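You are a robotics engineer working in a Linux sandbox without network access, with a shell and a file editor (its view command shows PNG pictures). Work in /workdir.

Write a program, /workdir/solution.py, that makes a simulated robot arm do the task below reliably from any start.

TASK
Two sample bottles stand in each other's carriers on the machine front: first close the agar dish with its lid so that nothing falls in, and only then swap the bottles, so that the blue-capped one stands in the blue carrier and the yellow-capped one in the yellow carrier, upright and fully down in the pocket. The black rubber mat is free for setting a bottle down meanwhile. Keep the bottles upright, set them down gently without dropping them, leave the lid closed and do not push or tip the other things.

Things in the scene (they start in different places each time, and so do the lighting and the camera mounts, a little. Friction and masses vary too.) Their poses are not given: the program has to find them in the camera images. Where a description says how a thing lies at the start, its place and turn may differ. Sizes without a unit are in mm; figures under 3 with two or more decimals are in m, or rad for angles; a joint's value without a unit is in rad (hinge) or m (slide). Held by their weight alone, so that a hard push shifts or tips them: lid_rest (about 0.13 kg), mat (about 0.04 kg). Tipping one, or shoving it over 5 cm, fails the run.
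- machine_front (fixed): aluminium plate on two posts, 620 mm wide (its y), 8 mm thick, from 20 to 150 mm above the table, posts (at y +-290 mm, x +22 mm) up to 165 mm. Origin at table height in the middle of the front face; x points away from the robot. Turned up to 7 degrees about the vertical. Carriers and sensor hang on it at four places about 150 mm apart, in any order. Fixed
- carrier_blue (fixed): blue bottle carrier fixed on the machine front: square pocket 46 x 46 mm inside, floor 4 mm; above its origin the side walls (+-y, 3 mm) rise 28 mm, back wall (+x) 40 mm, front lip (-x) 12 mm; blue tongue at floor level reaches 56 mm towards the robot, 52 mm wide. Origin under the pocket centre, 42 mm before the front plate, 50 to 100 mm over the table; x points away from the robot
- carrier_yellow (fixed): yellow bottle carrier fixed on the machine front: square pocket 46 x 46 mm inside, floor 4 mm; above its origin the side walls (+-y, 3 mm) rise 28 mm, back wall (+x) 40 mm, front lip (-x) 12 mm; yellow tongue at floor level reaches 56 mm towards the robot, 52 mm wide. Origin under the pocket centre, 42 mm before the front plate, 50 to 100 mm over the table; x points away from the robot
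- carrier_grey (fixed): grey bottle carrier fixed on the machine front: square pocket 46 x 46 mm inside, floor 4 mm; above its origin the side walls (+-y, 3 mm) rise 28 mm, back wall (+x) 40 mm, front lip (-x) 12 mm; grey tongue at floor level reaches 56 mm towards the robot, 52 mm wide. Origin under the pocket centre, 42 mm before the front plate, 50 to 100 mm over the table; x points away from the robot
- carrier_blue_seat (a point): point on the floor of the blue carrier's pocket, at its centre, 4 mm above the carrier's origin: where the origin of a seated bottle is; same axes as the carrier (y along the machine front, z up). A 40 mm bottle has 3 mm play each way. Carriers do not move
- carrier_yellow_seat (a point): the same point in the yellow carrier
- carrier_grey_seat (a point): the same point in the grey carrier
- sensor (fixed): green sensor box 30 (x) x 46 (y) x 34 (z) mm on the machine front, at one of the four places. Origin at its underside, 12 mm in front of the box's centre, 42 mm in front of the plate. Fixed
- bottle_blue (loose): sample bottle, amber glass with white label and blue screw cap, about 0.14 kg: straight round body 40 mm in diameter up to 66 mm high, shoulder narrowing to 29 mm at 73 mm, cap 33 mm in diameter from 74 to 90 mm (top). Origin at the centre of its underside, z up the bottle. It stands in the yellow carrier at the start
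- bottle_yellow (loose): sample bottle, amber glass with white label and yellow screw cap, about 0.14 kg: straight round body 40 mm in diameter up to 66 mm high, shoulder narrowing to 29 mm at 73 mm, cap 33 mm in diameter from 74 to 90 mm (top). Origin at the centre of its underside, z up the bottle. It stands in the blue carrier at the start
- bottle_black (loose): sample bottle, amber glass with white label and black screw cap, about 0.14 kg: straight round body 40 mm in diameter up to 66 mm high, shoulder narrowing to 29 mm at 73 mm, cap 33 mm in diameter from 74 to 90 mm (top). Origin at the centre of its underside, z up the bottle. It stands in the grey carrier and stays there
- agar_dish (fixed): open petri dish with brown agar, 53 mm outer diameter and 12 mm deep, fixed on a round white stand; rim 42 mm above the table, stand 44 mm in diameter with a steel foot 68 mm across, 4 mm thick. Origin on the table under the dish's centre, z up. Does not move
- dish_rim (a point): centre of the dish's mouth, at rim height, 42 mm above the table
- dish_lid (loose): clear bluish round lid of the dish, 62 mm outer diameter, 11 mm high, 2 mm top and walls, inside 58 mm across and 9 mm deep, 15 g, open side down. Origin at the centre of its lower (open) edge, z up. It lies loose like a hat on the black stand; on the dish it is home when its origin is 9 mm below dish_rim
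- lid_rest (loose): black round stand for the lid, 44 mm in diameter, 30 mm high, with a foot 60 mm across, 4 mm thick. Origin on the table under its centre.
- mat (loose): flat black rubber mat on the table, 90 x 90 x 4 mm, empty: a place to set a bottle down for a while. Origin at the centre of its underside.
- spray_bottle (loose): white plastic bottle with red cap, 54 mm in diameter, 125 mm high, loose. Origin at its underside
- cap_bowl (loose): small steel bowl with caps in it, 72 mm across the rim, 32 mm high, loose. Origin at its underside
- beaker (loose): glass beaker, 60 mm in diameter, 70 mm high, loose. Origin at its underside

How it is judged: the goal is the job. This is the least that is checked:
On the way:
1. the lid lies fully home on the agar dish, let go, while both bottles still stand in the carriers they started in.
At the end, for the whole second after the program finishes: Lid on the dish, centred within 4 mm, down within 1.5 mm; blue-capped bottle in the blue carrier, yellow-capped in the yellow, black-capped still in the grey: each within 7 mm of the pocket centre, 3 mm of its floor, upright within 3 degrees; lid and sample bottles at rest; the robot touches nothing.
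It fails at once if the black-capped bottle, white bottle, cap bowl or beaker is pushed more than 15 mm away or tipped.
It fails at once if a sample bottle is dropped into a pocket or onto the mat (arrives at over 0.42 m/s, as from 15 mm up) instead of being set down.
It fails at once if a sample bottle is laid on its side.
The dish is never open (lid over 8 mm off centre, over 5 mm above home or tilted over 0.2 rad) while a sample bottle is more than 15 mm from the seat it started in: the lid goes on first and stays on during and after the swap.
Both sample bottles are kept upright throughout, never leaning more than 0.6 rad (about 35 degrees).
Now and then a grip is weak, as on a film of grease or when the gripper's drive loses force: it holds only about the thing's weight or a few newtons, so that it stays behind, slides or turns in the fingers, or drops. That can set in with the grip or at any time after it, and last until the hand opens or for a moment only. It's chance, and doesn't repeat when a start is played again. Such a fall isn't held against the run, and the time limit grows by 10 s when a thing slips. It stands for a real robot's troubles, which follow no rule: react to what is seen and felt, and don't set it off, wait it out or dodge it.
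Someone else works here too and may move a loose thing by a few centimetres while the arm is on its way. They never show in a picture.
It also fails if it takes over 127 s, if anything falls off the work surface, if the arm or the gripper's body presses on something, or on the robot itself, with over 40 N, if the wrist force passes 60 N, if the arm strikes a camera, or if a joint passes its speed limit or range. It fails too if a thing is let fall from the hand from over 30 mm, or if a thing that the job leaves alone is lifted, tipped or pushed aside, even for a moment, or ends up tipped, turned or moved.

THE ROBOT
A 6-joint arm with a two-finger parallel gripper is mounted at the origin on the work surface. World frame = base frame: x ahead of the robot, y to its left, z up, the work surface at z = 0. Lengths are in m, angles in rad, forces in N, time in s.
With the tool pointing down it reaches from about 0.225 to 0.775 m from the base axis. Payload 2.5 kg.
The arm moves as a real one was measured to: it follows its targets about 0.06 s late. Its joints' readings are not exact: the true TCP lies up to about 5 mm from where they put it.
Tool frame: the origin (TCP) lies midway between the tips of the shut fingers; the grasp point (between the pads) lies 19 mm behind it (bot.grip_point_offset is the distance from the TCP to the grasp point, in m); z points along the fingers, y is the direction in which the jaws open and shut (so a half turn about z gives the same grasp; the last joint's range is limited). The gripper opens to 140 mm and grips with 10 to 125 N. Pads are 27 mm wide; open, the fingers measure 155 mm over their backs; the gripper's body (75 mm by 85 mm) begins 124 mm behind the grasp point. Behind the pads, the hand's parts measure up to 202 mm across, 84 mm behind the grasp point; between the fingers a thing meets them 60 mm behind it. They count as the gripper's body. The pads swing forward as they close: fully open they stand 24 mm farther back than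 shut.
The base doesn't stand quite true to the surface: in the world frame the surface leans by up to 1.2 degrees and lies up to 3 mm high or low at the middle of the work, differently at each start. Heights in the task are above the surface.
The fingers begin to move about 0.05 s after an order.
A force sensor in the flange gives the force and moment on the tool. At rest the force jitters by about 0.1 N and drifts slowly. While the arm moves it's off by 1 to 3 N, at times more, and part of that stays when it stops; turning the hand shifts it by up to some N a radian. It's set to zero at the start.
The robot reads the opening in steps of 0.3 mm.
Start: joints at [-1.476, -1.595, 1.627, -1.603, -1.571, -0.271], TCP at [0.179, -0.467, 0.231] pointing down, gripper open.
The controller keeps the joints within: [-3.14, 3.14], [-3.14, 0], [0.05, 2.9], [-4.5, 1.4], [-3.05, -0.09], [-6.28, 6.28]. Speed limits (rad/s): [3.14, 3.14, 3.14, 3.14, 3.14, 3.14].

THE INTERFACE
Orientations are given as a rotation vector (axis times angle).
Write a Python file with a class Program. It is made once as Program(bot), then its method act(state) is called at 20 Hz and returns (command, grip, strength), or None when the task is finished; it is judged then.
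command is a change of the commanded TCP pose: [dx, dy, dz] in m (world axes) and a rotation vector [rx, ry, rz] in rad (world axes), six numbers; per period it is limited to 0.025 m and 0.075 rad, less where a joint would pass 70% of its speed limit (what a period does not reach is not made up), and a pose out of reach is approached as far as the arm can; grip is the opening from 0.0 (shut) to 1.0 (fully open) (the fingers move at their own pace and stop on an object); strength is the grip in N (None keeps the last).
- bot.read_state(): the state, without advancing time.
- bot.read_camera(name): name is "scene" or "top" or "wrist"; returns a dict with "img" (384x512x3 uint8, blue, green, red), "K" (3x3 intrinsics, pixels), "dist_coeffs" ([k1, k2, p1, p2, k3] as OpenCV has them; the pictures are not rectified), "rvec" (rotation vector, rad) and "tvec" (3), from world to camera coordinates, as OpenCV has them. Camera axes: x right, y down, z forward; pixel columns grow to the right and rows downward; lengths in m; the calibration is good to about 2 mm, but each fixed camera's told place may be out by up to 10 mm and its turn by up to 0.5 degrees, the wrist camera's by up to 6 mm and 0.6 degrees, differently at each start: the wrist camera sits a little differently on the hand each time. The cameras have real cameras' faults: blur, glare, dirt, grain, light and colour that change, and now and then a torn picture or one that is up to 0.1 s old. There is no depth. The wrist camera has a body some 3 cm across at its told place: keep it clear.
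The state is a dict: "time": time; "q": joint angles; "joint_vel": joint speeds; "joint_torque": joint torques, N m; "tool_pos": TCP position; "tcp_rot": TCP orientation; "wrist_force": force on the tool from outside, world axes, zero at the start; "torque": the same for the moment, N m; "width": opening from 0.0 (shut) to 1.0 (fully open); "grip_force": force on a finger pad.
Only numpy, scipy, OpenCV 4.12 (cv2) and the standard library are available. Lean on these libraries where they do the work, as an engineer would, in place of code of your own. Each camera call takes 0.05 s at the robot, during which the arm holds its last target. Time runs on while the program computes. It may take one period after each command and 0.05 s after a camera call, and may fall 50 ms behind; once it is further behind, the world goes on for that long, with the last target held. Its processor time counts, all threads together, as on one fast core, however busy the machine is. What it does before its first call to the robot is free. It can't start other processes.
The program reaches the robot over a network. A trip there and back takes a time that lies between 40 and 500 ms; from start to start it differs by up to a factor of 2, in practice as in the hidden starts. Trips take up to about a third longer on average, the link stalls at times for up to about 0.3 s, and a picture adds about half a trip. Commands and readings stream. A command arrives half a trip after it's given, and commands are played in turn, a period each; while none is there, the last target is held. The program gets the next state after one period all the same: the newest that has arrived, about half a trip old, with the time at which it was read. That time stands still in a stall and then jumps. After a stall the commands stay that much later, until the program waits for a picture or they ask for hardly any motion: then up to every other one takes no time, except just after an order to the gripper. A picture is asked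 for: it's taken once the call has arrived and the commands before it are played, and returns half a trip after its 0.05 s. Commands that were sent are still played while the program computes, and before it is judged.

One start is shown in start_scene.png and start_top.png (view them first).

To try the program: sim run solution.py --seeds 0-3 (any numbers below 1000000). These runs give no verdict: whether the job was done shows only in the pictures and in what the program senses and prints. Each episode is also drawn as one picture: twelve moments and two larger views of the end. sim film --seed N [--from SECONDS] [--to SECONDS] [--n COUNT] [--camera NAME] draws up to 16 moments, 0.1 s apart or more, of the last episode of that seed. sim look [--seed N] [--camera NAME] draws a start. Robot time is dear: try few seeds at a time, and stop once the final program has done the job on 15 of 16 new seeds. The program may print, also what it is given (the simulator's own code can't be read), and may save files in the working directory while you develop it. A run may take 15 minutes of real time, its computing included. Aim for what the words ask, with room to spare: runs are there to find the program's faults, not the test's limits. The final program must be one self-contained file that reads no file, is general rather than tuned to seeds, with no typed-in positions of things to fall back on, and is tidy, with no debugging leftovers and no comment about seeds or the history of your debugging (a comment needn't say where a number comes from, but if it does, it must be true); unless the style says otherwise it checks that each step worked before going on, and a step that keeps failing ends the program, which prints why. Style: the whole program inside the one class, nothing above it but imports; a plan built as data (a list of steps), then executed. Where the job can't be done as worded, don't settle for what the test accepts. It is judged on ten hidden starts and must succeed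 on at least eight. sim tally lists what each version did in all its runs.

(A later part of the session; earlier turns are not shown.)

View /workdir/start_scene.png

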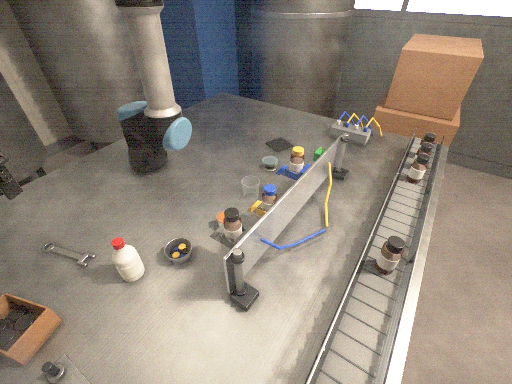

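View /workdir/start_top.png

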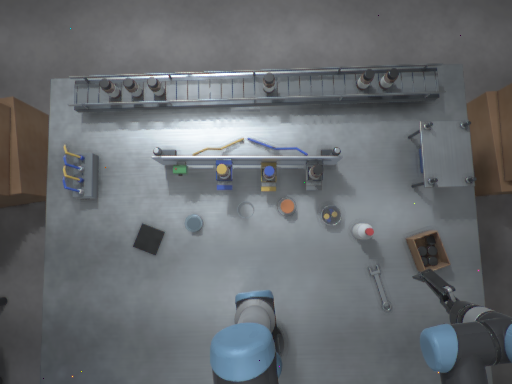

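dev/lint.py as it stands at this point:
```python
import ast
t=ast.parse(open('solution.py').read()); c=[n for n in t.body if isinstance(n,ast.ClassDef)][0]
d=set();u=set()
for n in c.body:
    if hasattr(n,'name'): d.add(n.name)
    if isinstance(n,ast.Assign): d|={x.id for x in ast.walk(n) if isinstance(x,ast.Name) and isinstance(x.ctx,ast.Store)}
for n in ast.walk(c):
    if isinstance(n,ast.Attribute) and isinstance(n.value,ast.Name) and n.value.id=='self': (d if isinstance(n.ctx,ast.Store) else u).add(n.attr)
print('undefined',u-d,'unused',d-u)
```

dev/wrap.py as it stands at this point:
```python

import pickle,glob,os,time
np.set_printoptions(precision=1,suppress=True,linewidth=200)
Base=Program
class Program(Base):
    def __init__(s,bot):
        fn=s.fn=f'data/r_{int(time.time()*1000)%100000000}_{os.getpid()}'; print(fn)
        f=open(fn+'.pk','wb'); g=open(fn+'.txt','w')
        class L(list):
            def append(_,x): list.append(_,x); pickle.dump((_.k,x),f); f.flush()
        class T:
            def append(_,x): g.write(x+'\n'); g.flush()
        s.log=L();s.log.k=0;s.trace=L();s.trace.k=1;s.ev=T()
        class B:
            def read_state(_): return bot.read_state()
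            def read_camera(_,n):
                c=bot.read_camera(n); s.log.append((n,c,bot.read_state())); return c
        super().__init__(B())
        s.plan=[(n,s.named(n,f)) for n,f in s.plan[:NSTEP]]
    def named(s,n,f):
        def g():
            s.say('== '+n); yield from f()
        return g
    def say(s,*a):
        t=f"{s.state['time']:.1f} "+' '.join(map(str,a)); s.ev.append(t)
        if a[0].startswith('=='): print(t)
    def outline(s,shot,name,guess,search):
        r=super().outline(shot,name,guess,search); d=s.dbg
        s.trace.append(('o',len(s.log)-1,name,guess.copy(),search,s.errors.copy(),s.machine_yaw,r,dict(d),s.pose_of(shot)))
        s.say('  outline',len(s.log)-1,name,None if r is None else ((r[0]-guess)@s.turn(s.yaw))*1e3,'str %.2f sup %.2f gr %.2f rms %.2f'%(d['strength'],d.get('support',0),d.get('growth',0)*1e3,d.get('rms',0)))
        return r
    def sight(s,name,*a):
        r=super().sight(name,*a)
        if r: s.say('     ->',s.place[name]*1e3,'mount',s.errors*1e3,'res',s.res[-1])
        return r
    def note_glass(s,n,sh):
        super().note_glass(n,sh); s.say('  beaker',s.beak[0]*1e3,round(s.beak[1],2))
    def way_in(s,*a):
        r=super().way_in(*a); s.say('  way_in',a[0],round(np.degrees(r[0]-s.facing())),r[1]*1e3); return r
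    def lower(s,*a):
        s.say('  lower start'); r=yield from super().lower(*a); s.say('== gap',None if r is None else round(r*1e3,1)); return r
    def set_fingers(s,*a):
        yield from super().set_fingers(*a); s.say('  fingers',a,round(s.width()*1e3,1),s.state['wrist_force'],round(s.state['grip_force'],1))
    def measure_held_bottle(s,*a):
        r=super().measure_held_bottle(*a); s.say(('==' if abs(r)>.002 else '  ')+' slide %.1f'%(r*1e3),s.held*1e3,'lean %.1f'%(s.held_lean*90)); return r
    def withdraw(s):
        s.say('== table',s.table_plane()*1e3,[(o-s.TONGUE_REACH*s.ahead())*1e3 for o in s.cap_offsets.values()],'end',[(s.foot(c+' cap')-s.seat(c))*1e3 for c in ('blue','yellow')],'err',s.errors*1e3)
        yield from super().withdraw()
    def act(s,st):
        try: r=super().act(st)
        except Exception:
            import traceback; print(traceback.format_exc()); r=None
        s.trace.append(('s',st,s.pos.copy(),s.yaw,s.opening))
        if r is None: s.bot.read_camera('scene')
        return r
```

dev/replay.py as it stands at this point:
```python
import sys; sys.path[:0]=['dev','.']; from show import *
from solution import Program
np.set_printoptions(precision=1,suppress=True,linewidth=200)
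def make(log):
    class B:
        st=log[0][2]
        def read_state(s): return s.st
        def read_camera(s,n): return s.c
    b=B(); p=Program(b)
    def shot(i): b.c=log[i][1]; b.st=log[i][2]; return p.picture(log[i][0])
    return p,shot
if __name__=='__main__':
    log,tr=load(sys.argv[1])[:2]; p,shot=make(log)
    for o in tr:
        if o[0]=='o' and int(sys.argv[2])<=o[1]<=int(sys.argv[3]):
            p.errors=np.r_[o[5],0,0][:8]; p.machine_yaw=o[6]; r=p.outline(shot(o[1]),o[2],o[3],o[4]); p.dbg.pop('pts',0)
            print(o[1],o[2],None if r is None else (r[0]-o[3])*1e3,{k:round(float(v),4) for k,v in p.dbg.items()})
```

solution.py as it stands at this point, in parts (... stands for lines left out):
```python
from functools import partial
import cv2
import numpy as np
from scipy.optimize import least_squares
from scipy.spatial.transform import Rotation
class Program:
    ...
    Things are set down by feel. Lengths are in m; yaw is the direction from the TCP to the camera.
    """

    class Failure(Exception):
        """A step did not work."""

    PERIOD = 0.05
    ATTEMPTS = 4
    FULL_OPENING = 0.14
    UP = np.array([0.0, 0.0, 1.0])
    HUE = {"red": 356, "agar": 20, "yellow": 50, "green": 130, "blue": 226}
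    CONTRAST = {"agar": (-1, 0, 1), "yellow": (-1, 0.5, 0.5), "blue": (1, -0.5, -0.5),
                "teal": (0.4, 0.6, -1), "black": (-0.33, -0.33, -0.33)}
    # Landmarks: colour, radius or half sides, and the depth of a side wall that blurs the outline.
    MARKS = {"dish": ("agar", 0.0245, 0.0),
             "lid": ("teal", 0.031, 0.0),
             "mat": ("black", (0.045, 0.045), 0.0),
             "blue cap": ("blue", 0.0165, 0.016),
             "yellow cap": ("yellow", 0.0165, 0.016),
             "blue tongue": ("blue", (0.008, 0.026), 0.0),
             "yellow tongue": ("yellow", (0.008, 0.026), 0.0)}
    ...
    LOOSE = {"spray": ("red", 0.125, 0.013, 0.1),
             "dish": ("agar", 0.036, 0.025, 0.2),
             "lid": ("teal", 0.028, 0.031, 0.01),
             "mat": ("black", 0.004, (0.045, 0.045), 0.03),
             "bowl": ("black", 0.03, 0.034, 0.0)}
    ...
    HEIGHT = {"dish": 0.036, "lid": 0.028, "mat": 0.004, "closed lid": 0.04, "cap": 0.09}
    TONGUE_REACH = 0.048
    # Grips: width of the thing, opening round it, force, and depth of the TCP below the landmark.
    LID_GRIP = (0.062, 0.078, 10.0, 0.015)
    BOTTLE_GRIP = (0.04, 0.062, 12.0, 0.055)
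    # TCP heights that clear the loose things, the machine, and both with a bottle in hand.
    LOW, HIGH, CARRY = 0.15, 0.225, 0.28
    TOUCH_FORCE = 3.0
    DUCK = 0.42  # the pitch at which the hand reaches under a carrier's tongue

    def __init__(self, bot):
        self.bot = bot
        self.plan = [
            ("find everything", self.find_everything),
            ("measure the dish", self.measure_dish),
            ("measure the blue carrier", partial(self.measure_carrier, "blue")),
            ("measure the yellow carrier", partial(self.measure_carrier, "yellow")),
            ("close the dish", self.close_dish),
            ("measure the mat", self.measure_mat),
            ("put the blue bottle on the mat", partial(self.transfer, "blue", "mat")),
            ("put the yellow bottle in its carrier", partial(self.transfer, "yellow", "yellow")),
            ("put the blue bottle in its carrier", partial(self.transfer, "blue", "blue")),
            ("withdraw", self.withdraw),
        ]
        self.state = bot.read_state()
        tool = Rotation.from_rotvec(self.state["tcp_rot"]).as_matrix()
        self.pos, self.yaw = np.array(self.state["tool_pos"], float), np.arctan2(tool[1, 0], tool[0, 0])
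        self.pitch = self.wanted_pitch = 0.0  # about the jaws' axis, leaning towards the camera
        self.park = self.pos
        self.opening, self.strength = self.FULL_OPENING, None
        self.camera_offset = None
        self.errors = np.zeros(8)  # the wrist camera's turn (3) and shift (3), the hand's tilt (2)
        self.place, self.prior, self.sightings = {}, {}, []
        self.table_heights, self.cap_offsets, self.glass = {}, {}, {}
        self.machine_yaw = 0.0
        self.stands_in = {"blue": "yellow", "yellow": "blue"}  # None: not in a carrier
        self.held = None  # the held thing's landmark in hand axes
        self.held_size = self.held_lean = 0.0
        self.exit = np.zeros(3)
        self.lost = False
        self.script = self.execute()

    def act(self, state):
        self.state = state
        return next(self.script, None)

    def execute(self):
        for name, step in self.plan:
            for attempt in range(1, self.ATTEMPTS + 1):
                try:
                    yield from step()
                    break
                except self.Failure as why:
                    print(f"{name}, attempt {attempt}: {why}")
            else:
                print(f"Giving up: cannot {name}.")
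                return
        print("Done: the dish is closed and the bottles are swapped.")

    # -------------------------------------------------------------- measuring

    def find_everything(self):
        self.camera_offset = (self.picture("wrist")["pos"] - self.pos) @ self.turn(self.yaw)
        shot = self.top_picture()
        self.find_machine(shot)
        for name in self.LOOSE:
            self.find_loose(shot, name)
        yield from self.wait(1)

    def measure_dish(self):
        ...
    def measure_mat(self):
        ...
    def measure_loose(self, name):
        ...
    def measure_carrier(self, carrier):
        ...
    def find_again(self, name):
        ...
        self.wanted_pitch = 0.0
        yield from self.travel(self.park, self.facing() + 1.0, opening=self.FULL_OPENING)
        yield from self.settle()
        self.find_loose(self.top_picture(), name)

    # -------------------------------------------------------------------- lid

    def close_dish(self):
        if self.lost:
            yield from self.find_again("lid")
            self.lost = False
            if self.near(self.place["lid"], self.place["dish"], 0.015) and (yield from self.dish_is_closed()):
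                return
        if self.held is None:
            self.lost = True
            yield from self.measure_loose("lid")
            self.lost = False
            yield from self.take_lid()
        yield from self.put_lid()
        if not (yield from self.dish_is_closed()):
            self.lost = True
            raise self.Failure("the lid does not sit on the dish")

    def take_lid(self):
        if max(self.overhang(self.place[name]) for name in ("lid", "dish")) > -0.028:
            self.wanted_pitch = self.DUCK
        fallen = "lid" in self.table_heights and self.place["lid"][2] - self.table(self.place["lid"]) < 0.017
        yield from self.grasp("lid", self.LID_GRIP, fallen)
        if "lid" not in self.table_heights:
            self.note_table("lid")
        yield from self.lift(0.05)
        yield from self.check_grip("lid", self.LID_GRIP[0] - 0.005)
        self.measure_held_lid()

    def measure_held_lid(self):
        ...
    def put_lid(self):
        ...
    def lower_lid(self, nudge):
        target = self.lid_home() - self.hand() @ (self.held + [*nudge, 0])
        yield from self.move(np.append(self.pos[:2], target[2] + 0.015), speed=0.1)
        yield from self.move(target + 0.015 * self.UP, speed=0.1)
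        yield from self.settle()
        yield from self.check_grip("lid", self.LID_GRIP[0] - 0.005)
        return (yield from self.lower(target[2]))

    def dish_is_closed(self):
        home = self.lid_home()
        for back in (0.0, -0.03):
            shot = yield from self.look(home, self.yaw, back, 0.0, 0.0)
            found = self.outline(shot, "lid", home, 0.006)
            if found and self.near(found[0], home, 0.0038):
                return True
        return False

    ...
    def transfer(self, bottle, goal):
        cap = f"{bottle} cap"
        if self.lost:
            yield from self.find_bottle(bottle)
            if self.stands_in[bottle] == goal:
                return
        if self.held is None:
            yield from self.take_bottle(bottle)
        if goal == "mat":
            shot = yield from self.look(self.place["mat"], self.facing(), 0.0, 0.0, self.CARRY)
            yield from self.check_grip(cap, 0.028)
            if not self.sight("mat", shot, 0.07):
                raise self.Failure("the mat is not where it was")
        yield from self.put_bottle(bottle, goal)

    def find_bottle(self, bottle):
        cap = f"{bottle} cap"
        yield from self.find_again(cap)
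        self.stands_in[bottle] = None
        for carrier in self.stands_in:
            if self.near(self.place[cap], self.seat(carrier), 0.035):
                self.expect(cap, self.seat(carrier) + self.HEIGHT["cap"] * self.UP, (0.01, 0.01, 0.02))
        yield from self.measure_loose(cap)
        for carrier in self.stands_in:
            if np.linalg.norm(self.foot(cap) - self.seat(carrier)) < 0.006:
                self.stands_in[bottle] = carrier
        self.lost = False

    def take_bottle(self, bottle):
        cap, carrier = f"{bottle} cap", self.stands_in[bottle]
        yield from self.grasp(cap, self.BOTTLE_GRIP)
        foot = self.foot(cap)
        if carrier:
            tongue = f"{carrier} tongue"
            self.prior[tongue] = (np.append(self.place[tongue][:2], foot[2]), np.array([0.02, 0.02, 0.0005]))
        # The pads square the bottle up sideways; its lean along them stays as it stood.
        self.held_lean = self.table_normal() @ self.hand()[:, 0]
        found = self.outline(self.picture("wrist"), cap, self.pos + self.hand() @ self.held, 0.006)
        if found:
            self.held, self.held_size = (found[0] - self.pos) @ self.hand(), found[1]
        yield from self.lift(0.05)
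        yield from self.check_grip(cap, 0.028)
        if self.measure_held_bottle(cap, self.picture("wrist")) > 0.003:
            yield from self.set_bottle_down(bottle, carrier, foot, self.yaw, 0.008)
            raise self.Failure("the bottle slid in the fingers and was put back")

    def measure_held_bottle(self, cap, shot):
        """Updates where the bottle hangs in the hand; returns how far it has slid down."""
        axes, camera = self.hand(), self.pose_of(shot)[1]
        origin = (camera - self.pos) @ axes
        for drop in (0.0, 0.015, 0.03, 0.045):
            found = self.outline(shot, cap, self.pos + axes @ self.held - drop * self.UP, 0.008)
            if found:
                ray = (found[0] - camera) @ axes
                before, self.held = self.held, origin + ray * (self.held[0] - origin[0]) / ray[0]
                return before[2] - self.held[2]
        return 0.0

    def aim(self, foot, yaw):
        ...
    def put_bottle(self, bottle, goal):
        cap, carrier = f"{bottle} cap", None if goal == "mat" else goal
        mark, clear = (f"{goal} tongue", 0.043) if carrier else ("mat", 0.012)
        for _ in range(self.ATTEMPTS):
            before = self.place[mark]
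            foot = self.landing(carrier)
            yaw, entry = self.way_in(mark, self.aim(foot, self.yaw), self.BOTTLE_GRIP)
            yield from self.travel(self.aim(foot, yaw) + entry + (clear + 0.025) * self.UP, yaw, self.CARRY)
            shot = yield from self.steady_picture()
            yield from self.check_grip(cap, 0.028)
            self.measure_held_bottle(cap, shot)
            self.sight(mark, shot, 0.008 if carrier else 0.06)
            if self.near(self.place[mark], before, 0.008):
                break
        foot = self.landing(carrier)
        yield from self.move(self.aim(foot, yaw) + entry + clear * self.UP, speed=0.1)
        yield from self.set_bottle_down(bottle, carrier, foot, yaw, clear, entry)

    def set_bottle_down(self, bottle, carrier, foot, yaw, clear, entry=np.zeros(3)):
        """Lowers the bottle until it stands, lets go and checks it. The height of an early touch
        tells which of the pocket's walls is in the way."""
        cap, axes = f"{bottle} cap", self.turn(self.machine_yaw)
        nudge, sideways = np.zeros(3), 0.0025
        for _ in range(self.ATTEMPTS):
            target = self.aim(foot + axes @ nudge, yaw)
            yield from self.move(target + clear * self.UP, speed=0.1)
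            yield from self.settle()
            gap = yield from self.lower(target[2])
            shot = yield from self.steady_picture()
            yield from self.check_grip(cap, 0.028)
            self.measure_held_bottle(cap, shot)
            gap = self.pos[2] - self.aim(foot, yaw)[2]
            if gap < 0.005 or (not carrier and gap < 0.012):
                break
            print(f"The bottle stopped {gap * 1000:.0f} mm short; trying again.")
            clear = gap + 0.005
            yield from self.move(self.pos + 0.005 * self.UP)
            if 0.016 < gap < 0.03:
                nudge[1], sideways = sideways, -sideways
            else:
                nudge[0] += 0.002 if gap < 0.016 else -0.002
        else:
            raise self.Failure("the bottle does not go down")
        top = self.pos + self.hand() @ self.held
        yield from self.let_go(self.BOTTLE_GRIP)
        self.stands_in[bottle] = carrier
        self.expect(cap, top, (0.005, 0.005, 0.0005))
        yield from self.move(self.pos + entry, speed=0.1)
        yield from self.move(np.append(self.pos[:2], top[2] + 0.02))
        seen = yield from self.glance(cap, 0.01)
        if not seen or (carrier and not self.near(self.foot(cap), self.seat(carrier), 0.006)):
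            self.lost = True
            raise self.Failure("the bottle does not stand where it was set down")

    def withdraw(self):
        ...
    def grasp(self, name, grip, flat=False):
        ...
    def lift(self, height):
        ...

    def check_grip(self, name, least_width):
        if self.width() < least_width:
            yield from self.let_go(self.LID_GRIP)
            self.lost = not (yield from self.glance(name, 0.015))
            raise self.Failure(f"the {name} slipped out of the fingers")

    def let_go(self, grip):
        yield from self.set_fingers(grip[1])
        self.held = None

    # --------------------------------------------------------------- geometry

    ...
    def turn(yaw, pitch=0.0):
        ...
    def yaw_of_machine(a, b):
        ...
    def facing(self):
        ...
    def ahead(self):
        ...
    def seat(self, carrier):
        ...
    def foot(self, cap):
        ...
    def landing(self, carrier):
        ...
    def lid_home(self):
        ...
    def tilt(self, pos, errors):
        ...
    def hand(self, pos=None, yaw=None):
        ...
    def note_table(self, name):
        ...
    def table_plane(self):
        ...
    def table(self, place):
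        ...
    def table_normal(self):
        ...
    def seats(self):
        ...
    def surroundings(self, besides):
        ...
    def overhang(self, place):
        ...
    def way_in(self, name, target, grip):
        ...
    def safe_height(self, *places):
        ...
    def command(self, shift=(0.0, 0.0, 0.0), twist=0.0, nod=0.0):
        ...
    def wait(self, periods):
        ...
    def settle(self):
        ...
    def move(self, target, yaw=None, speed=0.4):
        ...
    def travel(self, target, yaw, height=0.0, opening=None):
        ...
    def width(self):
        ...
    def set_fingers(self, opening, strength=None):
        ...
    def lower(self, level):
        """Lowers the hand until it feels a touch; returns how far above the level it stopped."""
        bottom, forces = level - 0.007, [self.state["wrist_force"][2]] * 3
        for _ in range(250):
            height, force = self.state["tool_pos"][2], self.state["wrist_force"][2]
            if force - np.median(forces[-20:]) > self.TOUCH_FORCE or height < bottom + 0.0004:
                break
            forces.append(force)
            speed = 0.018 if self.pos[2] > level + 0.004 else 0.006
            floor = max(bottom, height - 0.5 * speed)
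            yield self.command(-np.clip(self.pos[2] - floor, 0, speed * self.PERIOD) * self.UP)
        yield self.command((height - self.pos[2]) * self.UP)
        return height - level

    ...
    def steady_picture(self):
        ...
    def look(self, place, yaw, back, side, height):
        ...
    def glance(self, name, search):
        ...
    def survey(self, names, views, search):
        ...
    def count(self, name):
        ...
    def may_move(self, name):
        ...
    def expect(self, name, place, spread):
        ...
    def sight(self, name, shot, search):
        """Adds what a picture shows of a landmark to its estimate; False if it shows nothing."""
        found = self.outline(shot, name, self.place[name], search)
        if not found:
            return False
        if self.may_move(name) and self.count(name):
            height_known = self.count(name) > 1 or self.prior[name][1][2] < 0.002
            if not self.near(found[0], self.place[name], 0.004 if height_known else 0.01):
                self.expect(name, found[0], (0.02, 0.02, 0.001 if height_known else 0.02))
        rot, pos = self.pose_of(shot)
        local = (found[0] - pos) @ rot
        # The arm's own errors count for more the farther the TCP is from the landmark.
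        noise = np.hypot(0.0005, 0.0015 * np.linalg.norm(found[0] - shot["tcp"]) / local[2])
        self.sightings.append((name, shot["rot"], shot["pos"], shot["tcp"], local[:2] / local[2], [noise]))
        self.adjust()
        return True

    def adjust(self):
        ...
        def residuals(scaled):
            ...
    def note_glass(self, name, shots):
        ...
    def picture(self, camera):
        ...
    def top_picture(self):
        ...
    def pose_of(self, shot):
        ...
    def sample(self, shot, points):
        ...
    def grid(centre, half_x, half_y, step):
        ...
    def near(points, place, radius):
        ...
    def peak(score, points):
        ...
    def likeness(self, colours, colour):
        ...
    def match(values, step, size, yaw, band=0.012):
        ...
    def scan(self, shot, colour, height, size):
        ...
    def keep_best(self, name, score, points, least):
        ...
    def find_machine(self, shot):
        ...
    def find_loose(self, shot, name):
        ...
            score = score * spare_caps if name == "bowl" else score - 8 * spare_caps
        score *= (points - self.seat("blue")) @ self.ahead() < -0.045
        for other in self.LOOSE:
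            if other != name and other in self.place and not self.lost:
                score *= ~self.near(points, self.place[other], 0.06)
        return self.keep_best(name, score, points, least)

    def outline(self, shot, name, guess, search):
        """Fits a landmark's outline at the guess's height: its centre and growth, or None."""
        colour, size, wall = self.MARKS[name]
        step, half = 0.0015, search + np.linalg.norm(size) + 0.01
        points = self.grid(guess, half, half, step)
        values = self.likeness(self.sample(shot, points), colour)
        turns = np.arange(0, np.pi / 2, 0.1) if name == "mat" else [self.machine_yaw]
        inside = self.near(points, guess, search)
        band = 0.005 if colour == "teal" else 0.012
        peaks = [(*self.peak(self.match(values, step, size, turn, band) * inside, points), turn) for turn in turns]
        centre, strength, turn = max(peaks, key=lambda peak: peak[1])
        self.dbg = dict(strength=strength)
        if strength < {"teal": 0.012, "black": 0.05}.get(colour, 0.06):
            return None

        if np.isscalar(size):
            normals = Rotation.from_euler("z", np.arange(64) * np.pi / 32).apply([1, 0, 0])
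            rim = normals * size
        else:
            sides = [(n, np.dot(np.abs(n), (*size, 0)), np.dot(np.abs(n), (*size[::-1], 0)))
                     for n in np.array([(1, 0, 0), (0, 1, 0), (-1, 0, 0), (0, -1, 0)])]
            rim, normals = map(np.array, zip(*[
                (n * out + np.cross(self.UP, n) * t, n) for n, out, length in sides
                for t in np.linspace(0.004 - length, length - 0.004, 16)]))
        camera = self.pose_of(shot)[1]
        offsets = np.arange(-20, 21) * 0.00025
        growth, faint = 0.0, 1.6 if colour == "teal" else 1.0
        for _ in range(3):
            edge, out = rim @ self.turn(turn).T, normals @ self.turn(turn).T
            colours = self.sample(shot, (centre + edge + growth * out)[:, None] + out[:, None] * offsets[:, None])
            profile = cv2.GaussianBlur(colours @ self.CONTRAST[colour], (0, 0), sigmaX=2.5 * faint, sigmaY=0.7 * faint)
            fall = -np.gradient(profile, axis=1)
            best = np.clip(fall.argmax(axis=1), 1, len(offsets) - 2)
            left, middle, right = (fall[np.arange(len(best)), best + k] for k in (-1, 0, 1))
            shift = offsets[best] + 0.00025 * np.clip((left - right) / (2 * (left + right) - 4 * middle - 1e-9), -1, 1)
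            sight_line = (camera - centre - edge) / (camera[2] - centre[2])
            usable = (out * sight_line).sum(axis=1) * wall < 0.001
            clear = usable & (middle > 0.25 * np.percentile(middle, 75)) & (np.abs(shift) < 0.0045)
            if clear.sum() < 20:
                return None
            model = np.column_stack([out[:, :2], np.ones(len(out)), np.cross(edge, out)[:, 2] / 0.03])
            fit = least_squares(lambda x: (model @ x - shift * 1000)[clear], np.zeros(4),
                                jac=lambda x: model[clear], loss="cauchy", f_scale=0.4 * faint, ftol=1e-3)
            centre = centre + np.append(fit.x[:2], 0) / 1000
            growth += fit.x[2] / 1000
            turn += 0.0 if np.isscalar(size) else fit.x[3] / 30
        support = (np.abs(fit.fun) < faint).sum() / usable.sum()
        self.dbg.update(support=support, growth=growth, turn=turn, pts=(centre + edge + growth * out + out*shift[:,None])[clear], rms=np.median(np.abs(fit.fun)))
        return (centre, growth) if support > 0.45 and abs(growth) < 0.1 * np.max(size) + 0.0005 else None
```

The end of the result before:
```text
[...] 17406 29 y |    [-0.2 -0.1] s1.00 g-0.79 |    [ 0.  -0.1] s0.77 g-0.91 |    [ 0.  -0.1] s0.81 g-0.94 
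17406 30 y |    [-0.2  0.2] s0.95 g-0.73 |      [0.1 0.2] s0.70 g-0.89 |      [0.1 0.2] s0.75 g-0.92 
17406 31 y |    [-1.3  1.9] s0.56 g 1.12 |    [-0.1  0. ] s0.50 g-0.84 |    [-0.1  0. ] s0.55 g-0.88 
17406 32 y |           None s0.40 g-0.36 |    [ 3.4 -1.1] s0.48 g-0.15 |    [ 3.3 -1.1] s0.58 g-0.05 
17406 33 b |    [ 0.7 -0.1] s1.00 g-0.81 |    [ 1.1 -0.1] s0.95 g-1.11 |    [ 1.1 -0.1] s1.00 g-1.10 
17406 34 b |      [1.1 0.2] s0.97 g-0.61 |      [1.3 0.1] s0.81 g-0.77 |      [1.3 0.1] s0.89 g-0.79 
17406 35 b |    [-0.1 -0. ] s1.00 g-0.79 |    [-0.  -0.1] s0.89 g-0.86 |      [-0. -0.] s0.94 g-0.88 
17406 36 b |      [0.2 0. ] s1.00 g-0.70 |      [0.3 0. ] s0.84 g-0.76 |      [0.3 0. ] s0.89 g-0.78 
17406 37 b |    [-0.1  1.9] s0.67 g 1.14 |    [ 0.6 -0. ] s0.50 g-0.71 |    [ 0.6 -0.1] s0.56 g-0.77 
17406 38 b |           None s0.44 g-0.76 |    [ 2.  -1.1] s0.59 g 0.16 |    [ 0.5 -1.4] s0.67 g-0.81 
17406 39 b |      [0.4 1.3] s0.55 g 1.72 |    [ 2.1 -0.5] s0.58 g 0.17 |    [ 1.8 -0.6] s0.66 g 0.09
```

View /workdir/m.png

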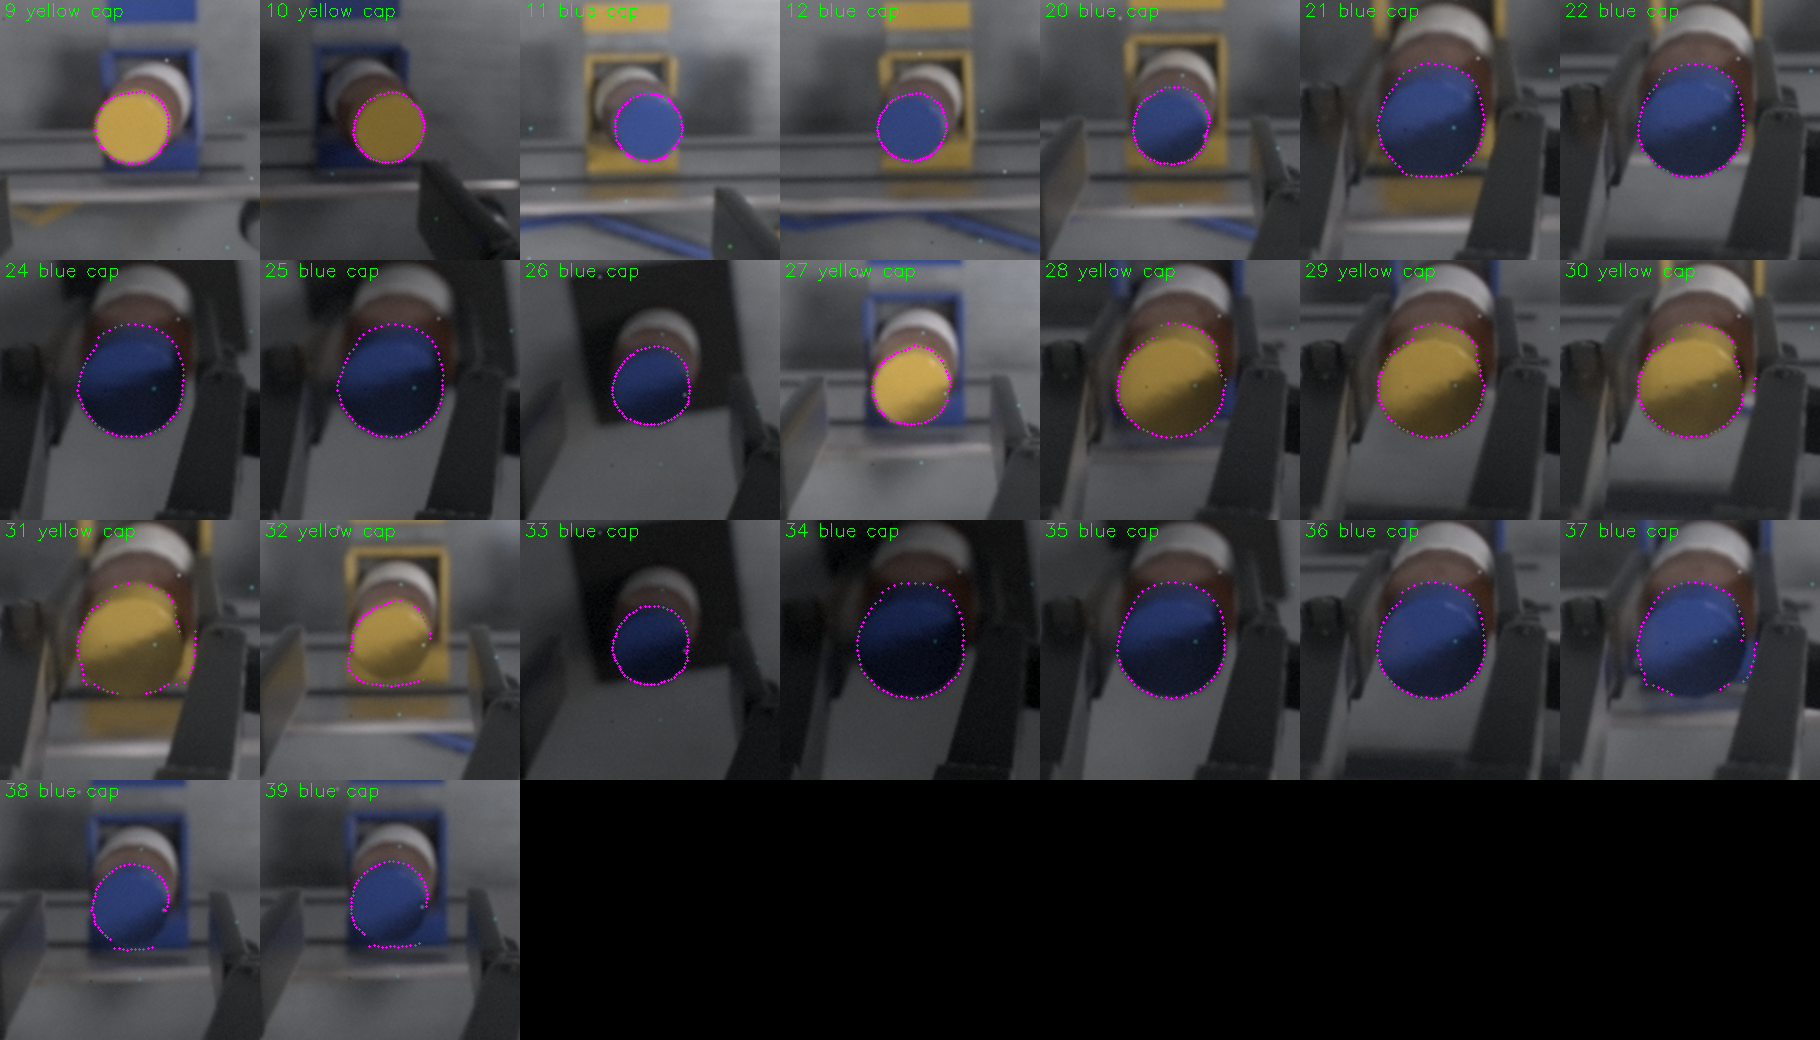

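```bash
cd /workdir; python3 - <<'E'
s=open('solution.py').read()
def rep(a,b,n=1):
    global s
    assert s.count(a)>=1,a
    s=s.replace(a,b)
def between(a,b,new):
    global s
    i=s.index(a); j=s.index(b,i) if b else len(s); s=s[:i]+new+s[j:]
between('    def outline(',None,'''    def outline(self, shot, name, guess, search):
        """Finds a landmark near a guess, at the guess's height; returns its centre or None."""
        colour, size, wall = self.MARKS[name]
        # A cap over a carrier of its own colour shows best by its lower rim, against the glass.
        blends_in = wall > 0 and np.linalg.norm(guess - self.seat(colour) - self.HEIGHT["cap"] * self.UP) < 0.03
        step, half = 0.0015, search + np.linalg.norm(size) + 0.01
        points = self.grid(guess, half, half, step)
        values = self.likeness(self.sample(shot, points), colour)
        inside = self.near(points, guess, step if blends_in else search)
        band = 0.005 if colour == "teal" else 0.012
        turns = np.arange(0, np.pi / 2, 0.1) if name == "mat" else [self.machine_yaw]
        peaks = [(*self.peak(self.match(values, step, size, turn, band) * inside, points), turn) for turn in turns]
        centre, strength, turn = max(peaks, key=lambda peak: peak[1])
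        self.dbg = dict(strength=strength)
        if strength < (0.012 if colour == "teal" else 0.05):
            return None
        return self.fit_edges(shot, name, centre, turn, blends_in)

    def contour(self, size):
        """Points round a disc or a rectangle, and the outward normals there."""
        if np.isscalar(size):
            normals = Rotation.from_euler("z", np.arange(64) * np.pi / 32).apply([1, 0, 0])
            return normals * size, normals
        normals = np.repeat([[1, 0, 0], [0, 1, 0], [-1, 0, 0], [0, -1, 0]], 16, axis=0)
        along = np.cross(self.UP, normals) * np.tile(np.linspace(-1, 1, 16), 4)[:, None]
        halves = np.array([*size, 0])
        return normals * halves + along * (halves - 0.004), normals

    def fit_edges(self, shot, name, centre, turn, whole):
        """Fits a landmark's contour to the colour edges near it; None if too few of them agree.
        Edges where a side wall is in view are left out, unless the whole silhouette is asked for."""
        colour, size, wall = self.MARKS[name]
        rim, normals = self.contour(size)
        camera, step = self.pose_of(shot)[1], 0.00025
        offsets, rows = np.arange(-20, 21) * step, np.arange(len(rim))
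        growth, blur = 0.0, 1.6 if colour == "teal" else 1.0
        for _ in range(3):
            edge, out = rim @ self.turn(turn).T, normals @ self.turn(turn).T
            side = (out * (camera - centre - edge)).sum(axis=1).clip(0) * wall / (camera[2] - centre[2] + wall)
            start = centre + edge + (growth + side * whole)[:, None] * out
            profile = self.sample(shot, start[:, None] + out[:, None] * offsets[:, None]) @ self.CONTRAST[colour]
            fall = -np.gradient(cv2.GaussianBlur(profile, (0, 0), sigmaX=2.5 * blur, sigmaY=0.7 * blur), axis=1)
            fall *= np.exp(-(offsets * whole / 0.005) ** 2)
            best = np.clip(fall.argmax(axis=1), 1, len(offsets) - 2)
            left, middle, right = (fall[rows, best + k] for k in (-1, 0, 1))
            shift = offsets[best] + step * np.clip((left - right) / (2 * (left + right) - 4 * middle - 1e-9), -1, 1)
            usable = (side < 0.001) | whole
            sharp = usable & (middle > 0.25 * np.percentile(middle, 75)) & (np.abs(shift) < 0.0045)
            if sharp.sum() < 20:
                return None
            # Unknowns, in mm: shift in x and y, growth, and the turn at 30 mm from the centre.
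            model = np.column_stack([out[:, :2], np.ones(len(out)), np.cross(edge, out)[:, 2] / 0.03])[sharp]
            fit = least_squares(lambda x: model @ x - 1000 * shift[sharp], np.zeros(4), jac=lambda x: model.copy(),
                                loss="cauchy", f_scale=0.4 * blur, ftol=1e-3)
            centre, growth = centre + np.append(fit.x[:2], 0) / 1000, growth + fit.x[2] / 1000
            turn += 0.0 if np.isscalar(size) else fit.x[3] / 30
        support = (np.abs(fit.fun) < blur).sum() / usable.sum()
        self.dbg.update(support=support, growth=growth, turn=turn, pts=(start + out*shift[:,None])[sharp], rms=np.median(np.abs(fit.fun)))
        return centre if support > 0.4 and abs(growth) < 0.1 * np.max(size) + 0.001 else None
''')
rep('found[0]','found')
rep('        if not found:\n','        if found is None:\n'); rep('if found:','if found is not None:'); rep('if found and','if found is not None and')
rep('self.held, self.held_size = (found - self.pos) @ self.hand(), found[1]','self.held = (found - self.pos) @ self.hand()')
rep('self.held_size = self.held_lean','self.held_lean')
between('    def close_dish(','        if self.held is None:','''    def close_dish(self):
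        if self.lost:
            if self.near(self.pos, self.place["dish"], 0.1) and (yield from self.dish_is_closed()):
                self.lost = False
                return
            yield from self.find_again("lid")
''')
rep('''        yield from self.lift(0.05)
        yield from self.check_grip("lid", self.LID_GRIP[0] - 0.005)
        self.measure_held_lid()

    def measure_held_lid(self):
''','''        yield from self.lift("lid", self.LID_GRIP)
''')
rep('self.check_grip("lid", self.LID_GRIP[0] - 0.005)','self.check_grip("lid")')
rep('self.check_grip(cap, 0.028)','self.check_grip(cap)')
rep('''            if not self.sight("mat", shot, 0.07):
                raise''','''            self.measure_held_bottle(cap, shot)
            if not (self.sight("mat", shot, 0.07) or (yield from self.glance("mat", 0.1))):
                raise''')
between('    def find_bottle(','    def take_bottle','''    def find_bottle(self, bottle):
        """Looks for a bottle that got away: first below the hand, then all over the table."""
        cap = f"{bottle} cap"
        carrier = next((colour for colour in self.stands_in if self.near(self.pos, self.seat(colour), 0.03)), None)
        foot = self.seat(carrier) if carrier else np.append(self.pos[:2], self.table(self.pos))
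        self.stands_in[bottle] = carrier
        self.expect(cap, foot + self.HEIGHT["cap"] * self.UP, (0.02, 0.02, 0.001 if carrier else 0.01))
        shot = yield from self.look(self.place[cap], self.facing(), -0.07, 0.0, 0.0)
        if not self.sight(cap, shot, 0.008 if carrier else 0.05):
            self.stands_in[bottle] = carrier = None
            yield from self.find_again(cap)
        if not carrier:
            yield from self.measure_loose(cap)
        self.lost = False

''')
between('        yield from self.lift(0.05)\n        yield from self.check_grip(cap)','    def measure_held_bottle','''        yield from self.lift(cap, self.BOTTLE_GRIP)
        slide = self.measure_held_bottle(cap, self.picture("wrist"))
        if slide > self.LIFT - 0.008:
            yield from self.let_go(self.BOTTLE_GRIP)
            raise self.Failure("the bottle stayed behind")
        if slide > 0.003 and self.time_to_spare() > 12:
            yield from self.set_bottle_down(bottle, carrier, foot, self.yaw, 0.008)
            raise self.Failure("the bottle slid in the fingers and was put back")

''')
rep('''        for _ in range(self.ATTEMPTS):
            before = self.place[mark]
            foot = self.landing(carrier)
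            yaw, entry = self.way_in(mark, self.aim(foot, self.yaw), self.BOTTLE_GRIP)
            yield from self.travel(self.aim(foot, yaw) + entry + (clear + 0.025) * self.UP, yaw, self.CARRY)
''','''        for _ in range(self.ATTEMPTS):
            before, foot = self.place[mark], self.landing(carrier)
            yaw, entry = self.way_in(mark, self.aim(foot, self.yaw), self.BOTTLE_GRIP)
            yield from self.travel(np.append((self.aim(foot, yaw) + entry)[:2], self.CARRY), yaw, self.CARRY)
            if self.width() < self.BOTTLE_GRIP[0] - 0.003:
                shot = yield from self.steady_picture()
                yield from self.check_grip(cap)
                self.measure_held_bottle(cap, shot)
            yield from self.move(self.aim(foot, yaw) + entry + (clear + 0.025) * self.UP, speed=0.3)
''')
rep('''            self.measure_held_bottle(cap, shot)
            gap = self.pos[2] - self.aim(foot, yaw)[2]
            if gap < 0.005 or (not carrier and gap < 0.012):
                break
''','''            slide = self.measure_held_bottle(cap, shot)
            if abs(slide) > 0.006 or gap > allowed:
                gap -= slide
            if gap < allowed:
                break
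''')
rep("nudge, sideways = np.zeros(3), 0.0025","nudge, sideways, allowed = np.zeros(3), 0.0025, 0.005 if carrier else 0.012")
rep("self.seat(carrier), 0.006)):","self.seat(carrier), 0.007)):")
between('    def lift(','    def let_go','''    def lift(self, name, grip):
        if self.state["grip_force"] < grip[2] / 2:
            yield from self.let_go(grip)
            yield from self.move(self.pos + self.exit, speed=0.1)
            raise self.Failure(f"the grip on the {name} feels weak")
        if self.exit.any():
            yield from self.move(self.pos + 0.012 * self.UP, speed=0.08)
            yield from self.move(self.pos + self.exit, speed=0.08)
        yield from self.move(self.pos + self.LIFT * self.UP, speed=0.12)
        yield from self.settle()
        yield from self.check_grip(name)

    def check_grip(self, name):
        """Fails if the fingers have closed past the lid, or past a bottle's cap."""
        grip, least = (self.LID_GRIP, 0.057) if name == "lid" else (self.BOTTLE_GRIP, 0.028)
        if self.width() < least:
            yield from self.let_go(grip)
            still_below = self.near(self.pos, self.place[name], 0.05)
            self.lost = not (still_below and (yield from self.glance(name, 0.015)))
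            raise self.Failure(f"the {name} slipped out of the fingers")

''')
rep("    TOUCH_FORCE = 3.0\n","    LIFT = 0.05\n    TOUCH_FORCE = 3.0\n")
rep("    ATTEMPTS = 4\n","    ATTEMPTS = 5\n    TIME_LIMIT = 127.0\n")
rep("speed = 0.018 if self.pos[2] > level + 0.004 else 0.006","speed = 0.022 if self.pos[2] > level + 0.0045 else 0.005")
between('        self.plan = [','        self.state = bot','''        # Each step: what it does, how, and about how many seconds it takes.
        self.plan = [
            ("find everything", self.find_everything, 2),
            ("measure the dish", self.measure_dish, 10),
            ("measure the blue carrier", partial(self.measure_carrier, "blue"), 4),
            ("measure the yellow carrier", partial(self.measure_carrier, "yellow"), 3),
            ("close the dish", self.close_dish, 16),
            ("measure the mat", self.measure_mat, 4),
            ("put the blue bottle on the mat", partial(self.transfer, "blue", "mat"), 17),
            ("put the yellow bottle in its carrier", partial(self.transfer, "yellow", "yellow"), 17),
            ("put the blue bottle in its carrier", partial(self.transfer, "blue", "blue"), 18),
            ("withdraw", self.withdraw, 1),
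        ]
        self.steps_done = 0
''')
between('    def execute(','    # ------','''    def execute(self):
        for name, step, _ in self.plan:
            for attempt in range(1, self.ATTEMPTS + 1):
                try:
                    yield from step()
                    break
                except self.Failure as why:
                    print(f"Failed to {name} (attempt {attempt}): {why}.")
                if attempt == self.ATTEMPTS or (self.lost and self.state["time"] > self.TIME_LIMIT - 12):
                    print(f"Giving up: cannot {name}.")
                    return
            self.steps_done += 1
        print("Done: the dish is closed and the bottles are swapped.")

    def time_to_spare(self):
        return self.TIME_LIMIT - self.state["time"] - sum(seconds for _, _, seconds in self.plan[self.steps_done:])

''')
open('solution.py','w').write(s)
w=open('dev/wrap.py').read()
w=w.replace("[(n,s.named(n,f)) for n,f in","[(n,s.named(n,f),t) for n,f,t in").replace("r[0]-guess","r-guess").replace("s.machine_yaw,r,","s.machine_yaw,None if r is None else (r,),").replace("        if r is None: s.bot.read_camera('scene')\n","")
w=w.replace("if a[0].startswith('=='): print(t)","if a[0].startswith(('== g','== s','== t')): print(t)")
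open('dev/wrap.py','w').write(w)
w=open('dev/replay.py').read()
w=w.replace("(r[0]-o[3])","(r-o[3])")
open('dev/replay.py','w').write(w)
E
python3 dev/lint.py; sed -n '/def close_dish/,/def let_go/p' solution.py
```

```text
undefined set() unused {'beak', 'act', '__init__', 'res'}
    def close_dish(self):
        if self.lost:
            if self.near(self.pos, self.place["dish"], 0.1) and (yield from self.dish_is_closed()):
                self.lost = False
                return
            yield from self.find_again("lid")
        if self.held is None:
            self.lost = True
            yield from self.measure_loose("lid")
            self.lost = False
            yield from self.take_lid()
        yield from self.put_lid()
        if not (yield from self.dish_is_closed()):
            self.lost = True
            raise self.Failure("the lid does not sit on the dish")

    def take_lid(self):
        if max(self.overhang(self.place[name]) for name in ("lid", "dish")) > -0.028:
            self.wanted_pitch = self.DUCK
        fallen = "lid" in self.table_heights and self.place["lid"][2] - self.table(self.place["lid"]) < 0.017
        yield from self.grasp("lid", self.LID_GRIP, fallen)
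        if "lid" not in self.table_heights:
            self.note_table("lid")
        yield from self.lift("lid", self.LID_GRIP)
        found = self.outline(self.picture("wrist"), "lid", self.pos + self.hand() @ self.held, 0.012)
        if found is not None:
            self.held = (found - self.pos) @ self.hand()

    def put_lid(self):
        """Lowers the lid onto the dish. If it meets the rim, places just beside are tried."""
        yaw, entry = self.way_in("dish", self.lid_home(), self.LID_GRIP)
        yield from self.travel(self.lid_home() + entry + (0.025 - self.held[2]) * self.UP, yaw, self.LOW + 0.015)
        gaps = {}
        for nudge in ((0, 0), (0, 0.002), (0, -0.002), (0.002, 0), (-0.002, 0)):
            gaps[nudge] = yield from self.lower_lid(nudge)
            if gaps[nudge] < max(0.005, max(gaps.values()) - 0.005):
                break
            print(f"The lid stopped {gaps[nudge] * 1000:.0f} mm short.")
        else:
            yield from self.lower_lid(min(gaps, key=lambda nudge: gaps[nudge] + np.hypot(*nudge)))
        yield from self.let_go(self.LID_GRIP)
        yield from self.move(self.pos + entry, speed=0.1)

    def lower_lid(self, nudge):
        target = self.lid_home() - self.hand() @ (self.held + [*nudge, 0])
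        yield from self.move(np.append(self.pos[:2], target[2] + 0.015), speed=0.1)
        yield from self.move(target + 0.015 * self.UP, speed=0.1)
        yield from self.settle()
        yield from self.check_grip("lid")
        return (yield from self.lower(target[2]))

    def dish_is_closed(self):
        home = self.lid_home()
        for back in (0.0, -0.03):
            shot = yield from self.look(home, self.yaw, back, 0.0, 0.0)
            found = self.outline(shot, "lid", home, 0.006)
            if found is not None and self.near(found, home, 0.0038):
                return True
        return False

    # ---------------------------------------------------------------- bottles

    def transfer(self, bottle, goal):
        cap = f"{bottle} cap"
        if self.lost:
            yield from self.find_bottle(bottle)
            if self.stands_in[bottle] == goal:
                return
        if self.held is None:
            yield from self.take_bottle(bottle)
        if goal == "mat":
            shot = yield from self.look(self.place["mat"], self.facing(), 0.0, 0.0, self.CARRY)
            yield from self.check_grip(cap)
            self.measure_held_bottle(cap, shot)
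            if not (self.sight("mat", shot, 0.07) or (yield from self.glance("mat", 0.1))):
                raise self.Failure("the mat is not where it was")
        yield from self.put_bottle(bottle, goal)

    def find_bottle(self, bottle):
        """Looks for a bottle that got away: first below the hand, then all over the table."""
        cap = f"{bottle} cap"
        carrier = next((colour for colour in self.stands_in if self.near(self.pos, self.seat(colour), 0.03)), None)
        foot = self.seat(carrier) if carrier else np.append(self.pos[:2], self.table(self.pos))
        self.stands_in[bottle] = carrier
        self.expect(cap, foot + self.HEIGHT["cap"] * self.UP, (0.02, 0.02, 0.001 if carrier else 0.01))
        shot = yield from self.look(self.place[cap], self.facing(), -0.07, 0.0, 0.0)
        if not self.sight(cap, shot, 0.008 if carrier else 0.05):
            self.stands_in[bottle] = carrier = None
            yield from self.find_again(cap)
        if not carrier:
            yield from self.measure_loose(cap)
        self.lost = False

    def take_bottle(self, bottle):
        cap, carrier = f"{bottle} cap", self.stands_in[bottle]
        yield from self.grasp(cap, self.BOTTLE_GRIP)
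        foot = self.foot(cap)
        if carrier:
            tongue = f"{carrier} tongue"
            self.prior[tongue] = (np.append(self.place[tongue][:2], foot[2]), np.array([0.02, 0.02, 0.0005]))
        # The pads square the bottle up sideways; its lean along them stays as it stood.
        self.held_lean = self.table_normal() @ self.hand()[:, 0]
        found = self.outline(self.picture("wrist"), cap, self.pos + self.hand() @ self.held, 0.006)
        if found is not None:
            self.held = (found - self.pos) @ self.hand()
        yield from self.lift(cap, self.BOTTLE_GRIP)
        slide = self.measure_held_bottle(cap, self.picture("wrist"))
        if slide > self.LIFT - 0.008:
            yield from self.let_go(self.BOTTLE_GRIP)
            raise self.Failure("the bottle stayed behind")
        if slide > 0.003 and self.time_to_spare() > 12:
            yield from self.set_bottle_down(bottle, carrier, foot, self.yaw, 0.008)
            raise self.Failure("the bottle slid in the fingers and was put back")

    def measure_held_bottle(self, cap, shot):
        """Updates where the bottle hangs in the hand; returns how far it has slid down."""
        axes, camera = self.hand(), self.pose_of(shot)[1]
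        origin = (camera - self.pos) @ axes
        for drop in (0.0, 0.015, 0.03, 0.045):
            found = self.outline(shot, cap, self.pos + axes @ self.held - drop * self.UP, 0.008)
            if found is not None:
                ray = (found - camera) @ axes
                before, self.held = self.held, origin + ray * (self.held[0] - origin[0]) / ray[0]
                return before[2] - self.held[2]
        return 0.0

    def aim(self, foot, yaw):
        """The TCP position that brings the held bottle's foot to a place."""
        held_foot = self.held - self.HEIGHT["cap"] * np.array([self.held_lean, 0, 1])
        return foot - self.hand(foot, yaw) @ held_foot

    def put_bottle(self, bottle, goal):
        cap, carrier = f"{bottle} cap", None if goal == "mat" else goal
        mark, clear = (f"{goal} tongue", 0.043) if carrier else ("mat", 0.012)
        for _ in range(self.ATTEMPTS):
            before, foot = self.place[mark], self.landing(carrier)
            yaw, entry = self.way_in(mark, self.aim(foot, self.yaw), self.BOTTLE_GRIP)
            yield from self.travel(np.append((self.aim(foot, yaw) + entry)[:2], self.CARRY), yaw, self.CARRY)
            if self.width() < self.BOTTLE_GRIP[0] - 0.003:
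                shot = yield from self.steady_picture()
                yield from self.check_grip(cap)
                self.measure_held_bottle(cap, shot)
            yield from self.move(self.aim(foot, yaw) + entry + (clear + 0.025) * self.UP, speed=0.3)
            shot = yield from self.steady_picture()
            yield from self.check_grip(cap)
            self.measure_held_bottle(cap, shot)
            self.sight(mark, shot, 0.008 if carrier else 0.06)
            if self.near(self.place[mark], before, 0.008):
                break
        foot = self.landing(carrier)
        yield from self.move(self.aim(foot, yaw) + entry + clear * self.UP, speed=0.1)
        yield from self.set_bottle_down(bottle, carrier, foot, yaw, clear, entry)

    def set_bottle_down(self, bottle, carrier, foot, yaw, clear, entry=np.zeros(3)):
        """Lowers the bottle until it stands, lets go and checks it. The height of an early touch
        tells which of the pocket's walls is in the way."""
        cap, axes = f"{bottle} cap", self.turn(self.machine_yaw)
        nudge, sideways, allowed = np.zeros(3), 0.0025, 0.005 if carrier else 0.012
        for _ in range(self.ATTEMPTS):
            target = self.aim(foot + axes @ nudge, yaw)
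            yield from self.move(target + clear * self.UP, speed=0.1)
            yield from self.settle()
            gap = yield from self.lower(target[2])
            shot = yield from self.steady_picture()
            yield from self.check_grip(cap)
            slide = self.measure_held_bottle(cap, shot)
            if abs(slide) > 0.006 or gap > allowed:
                gap -= slide
            if gap < allowed:
                break
            print(f"The bottle stopped {gap * 1000:.0f} mm short; trying again.")
            clear = gap + 0.005
            yield from self.move(self.pos + 0.005 * self.UP)
            if 0.016 < gap < 0.03:
                nudge[1], sideways = sideways, -sideways
            else:
                nudge[0] += 0.002 if gap < 0.016 else -0.002
        else:
            raise self.Failure("the bottle does not go down")
        top = self.pos + self.hand() @ self.held
        yield from self.let_go(self.BOTTLE_GRIP)
        self.stands_in[bottle] = carrier
        self.expect(cap, top, (0.005, 0.005, 0.0005))
        yield from self.move(self.pos + entry, speed=0.1)
        yield from self.move(np.append(self.pos[:2], top[2] + 0.02))
        seen = yield from self.glance(cap, 0.01)
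        if not seen or (carrier and not self.near(self.foot(cap), self.seat(carrier), 0.007)):
            self.lost = True
            raise self.Failure("the bottle does not stand where it was set down")

    def withdraw(self):
        yield from self.move(np.append(self.pos[:2], self.CARRY))
        yield from self.settle()

    # --------------------------------------------------------------- gripping

    def grasp(self, name, grip, flat=False):
        """Hovers over a thing until it is seen to be there, then goes down and closes on it.
        A flat thing on the table is gripped just above where the fingers feel the table."""
        width, self.opening, force, depth = grip
        for _ in range(self.ATTEMPTS):
            before = self.place[name]
            yaw, entry = self.way_in(name, before - depth * self.UP, grip)
            yield from self.travel(before + entry + 0.02 * self.UP, yaw)
            if not (yield from self.glance(name, 0.06 if self.may_move(name) else 0.008)):
                self.lost = True
                raise self.Failure(f"the {name} is not under the hand")
            if self.near(self.place[name], before, 0.008):
                break
        target = self.place[name] - self.hand()[:, 2] * (0.0 if flat else depth)
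        yield from self.move(np.append((target + entry)[:2], self.pos[2]))
        yield from self.move(target + entry, speed=0.12)
        yield from self.move(target, speed=0.08)
        if flat:
            yield from self.settle()
            yield from self.lower(target[2] - 0.014)
            yield from self.move(self.pos + 0.005 * self.UP)
        yield from self.set_fingers(0.0, force)
        if abs(self.width() - width) > 0.004:
            yield from self.let_go(grip)
            yield from self.move(self.pos + entry, speed=0.1)
            raise self.Failure(f"the fingers did not close on the {name}")
        self.held, self.exit = (self.place[name] - self.pos) @ self.hand(), entry

    def lift(self, name, grip):
        if self.state["grip_force"] < grip[2] / 2:
            yield from self.let_go(grip)
            yield from self.move(self.pos + self.exit, speed=0.1)
            raise self.Failure(f"the grip on the {name} feels weak")
        if self.exit.any():
            yield from self.move(self.pos + 0.012 * self.UP, speed=0.08)
            yield from self.move(self.pos + self.exit, speed=0.08)
        yield from self.move(self.pos + self.LIFT * self.UP, speed=0.12)
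        yield from self.settle()
        yield from self.check_grip(name)

    def check_grip(self, name):
        """Fails if the fingers have closed past the lid, or past a bottle's cap."""
        grip, least = (self.LID_GRIP, 0.057) if name == "lid" else (self.BOTTLE_GRIP, 0.028)
        if self.width() < least:
            yield from self.let_go(grip)
            still_below = self.near(self.pos, self.place[name], 0.05)
            self.lost = not (still_below and (yield from self.glance(name, 0.015)))
            raise self.Failure(f"the {name} slipped out of the fingers")

    def let_go(self, grip):
```

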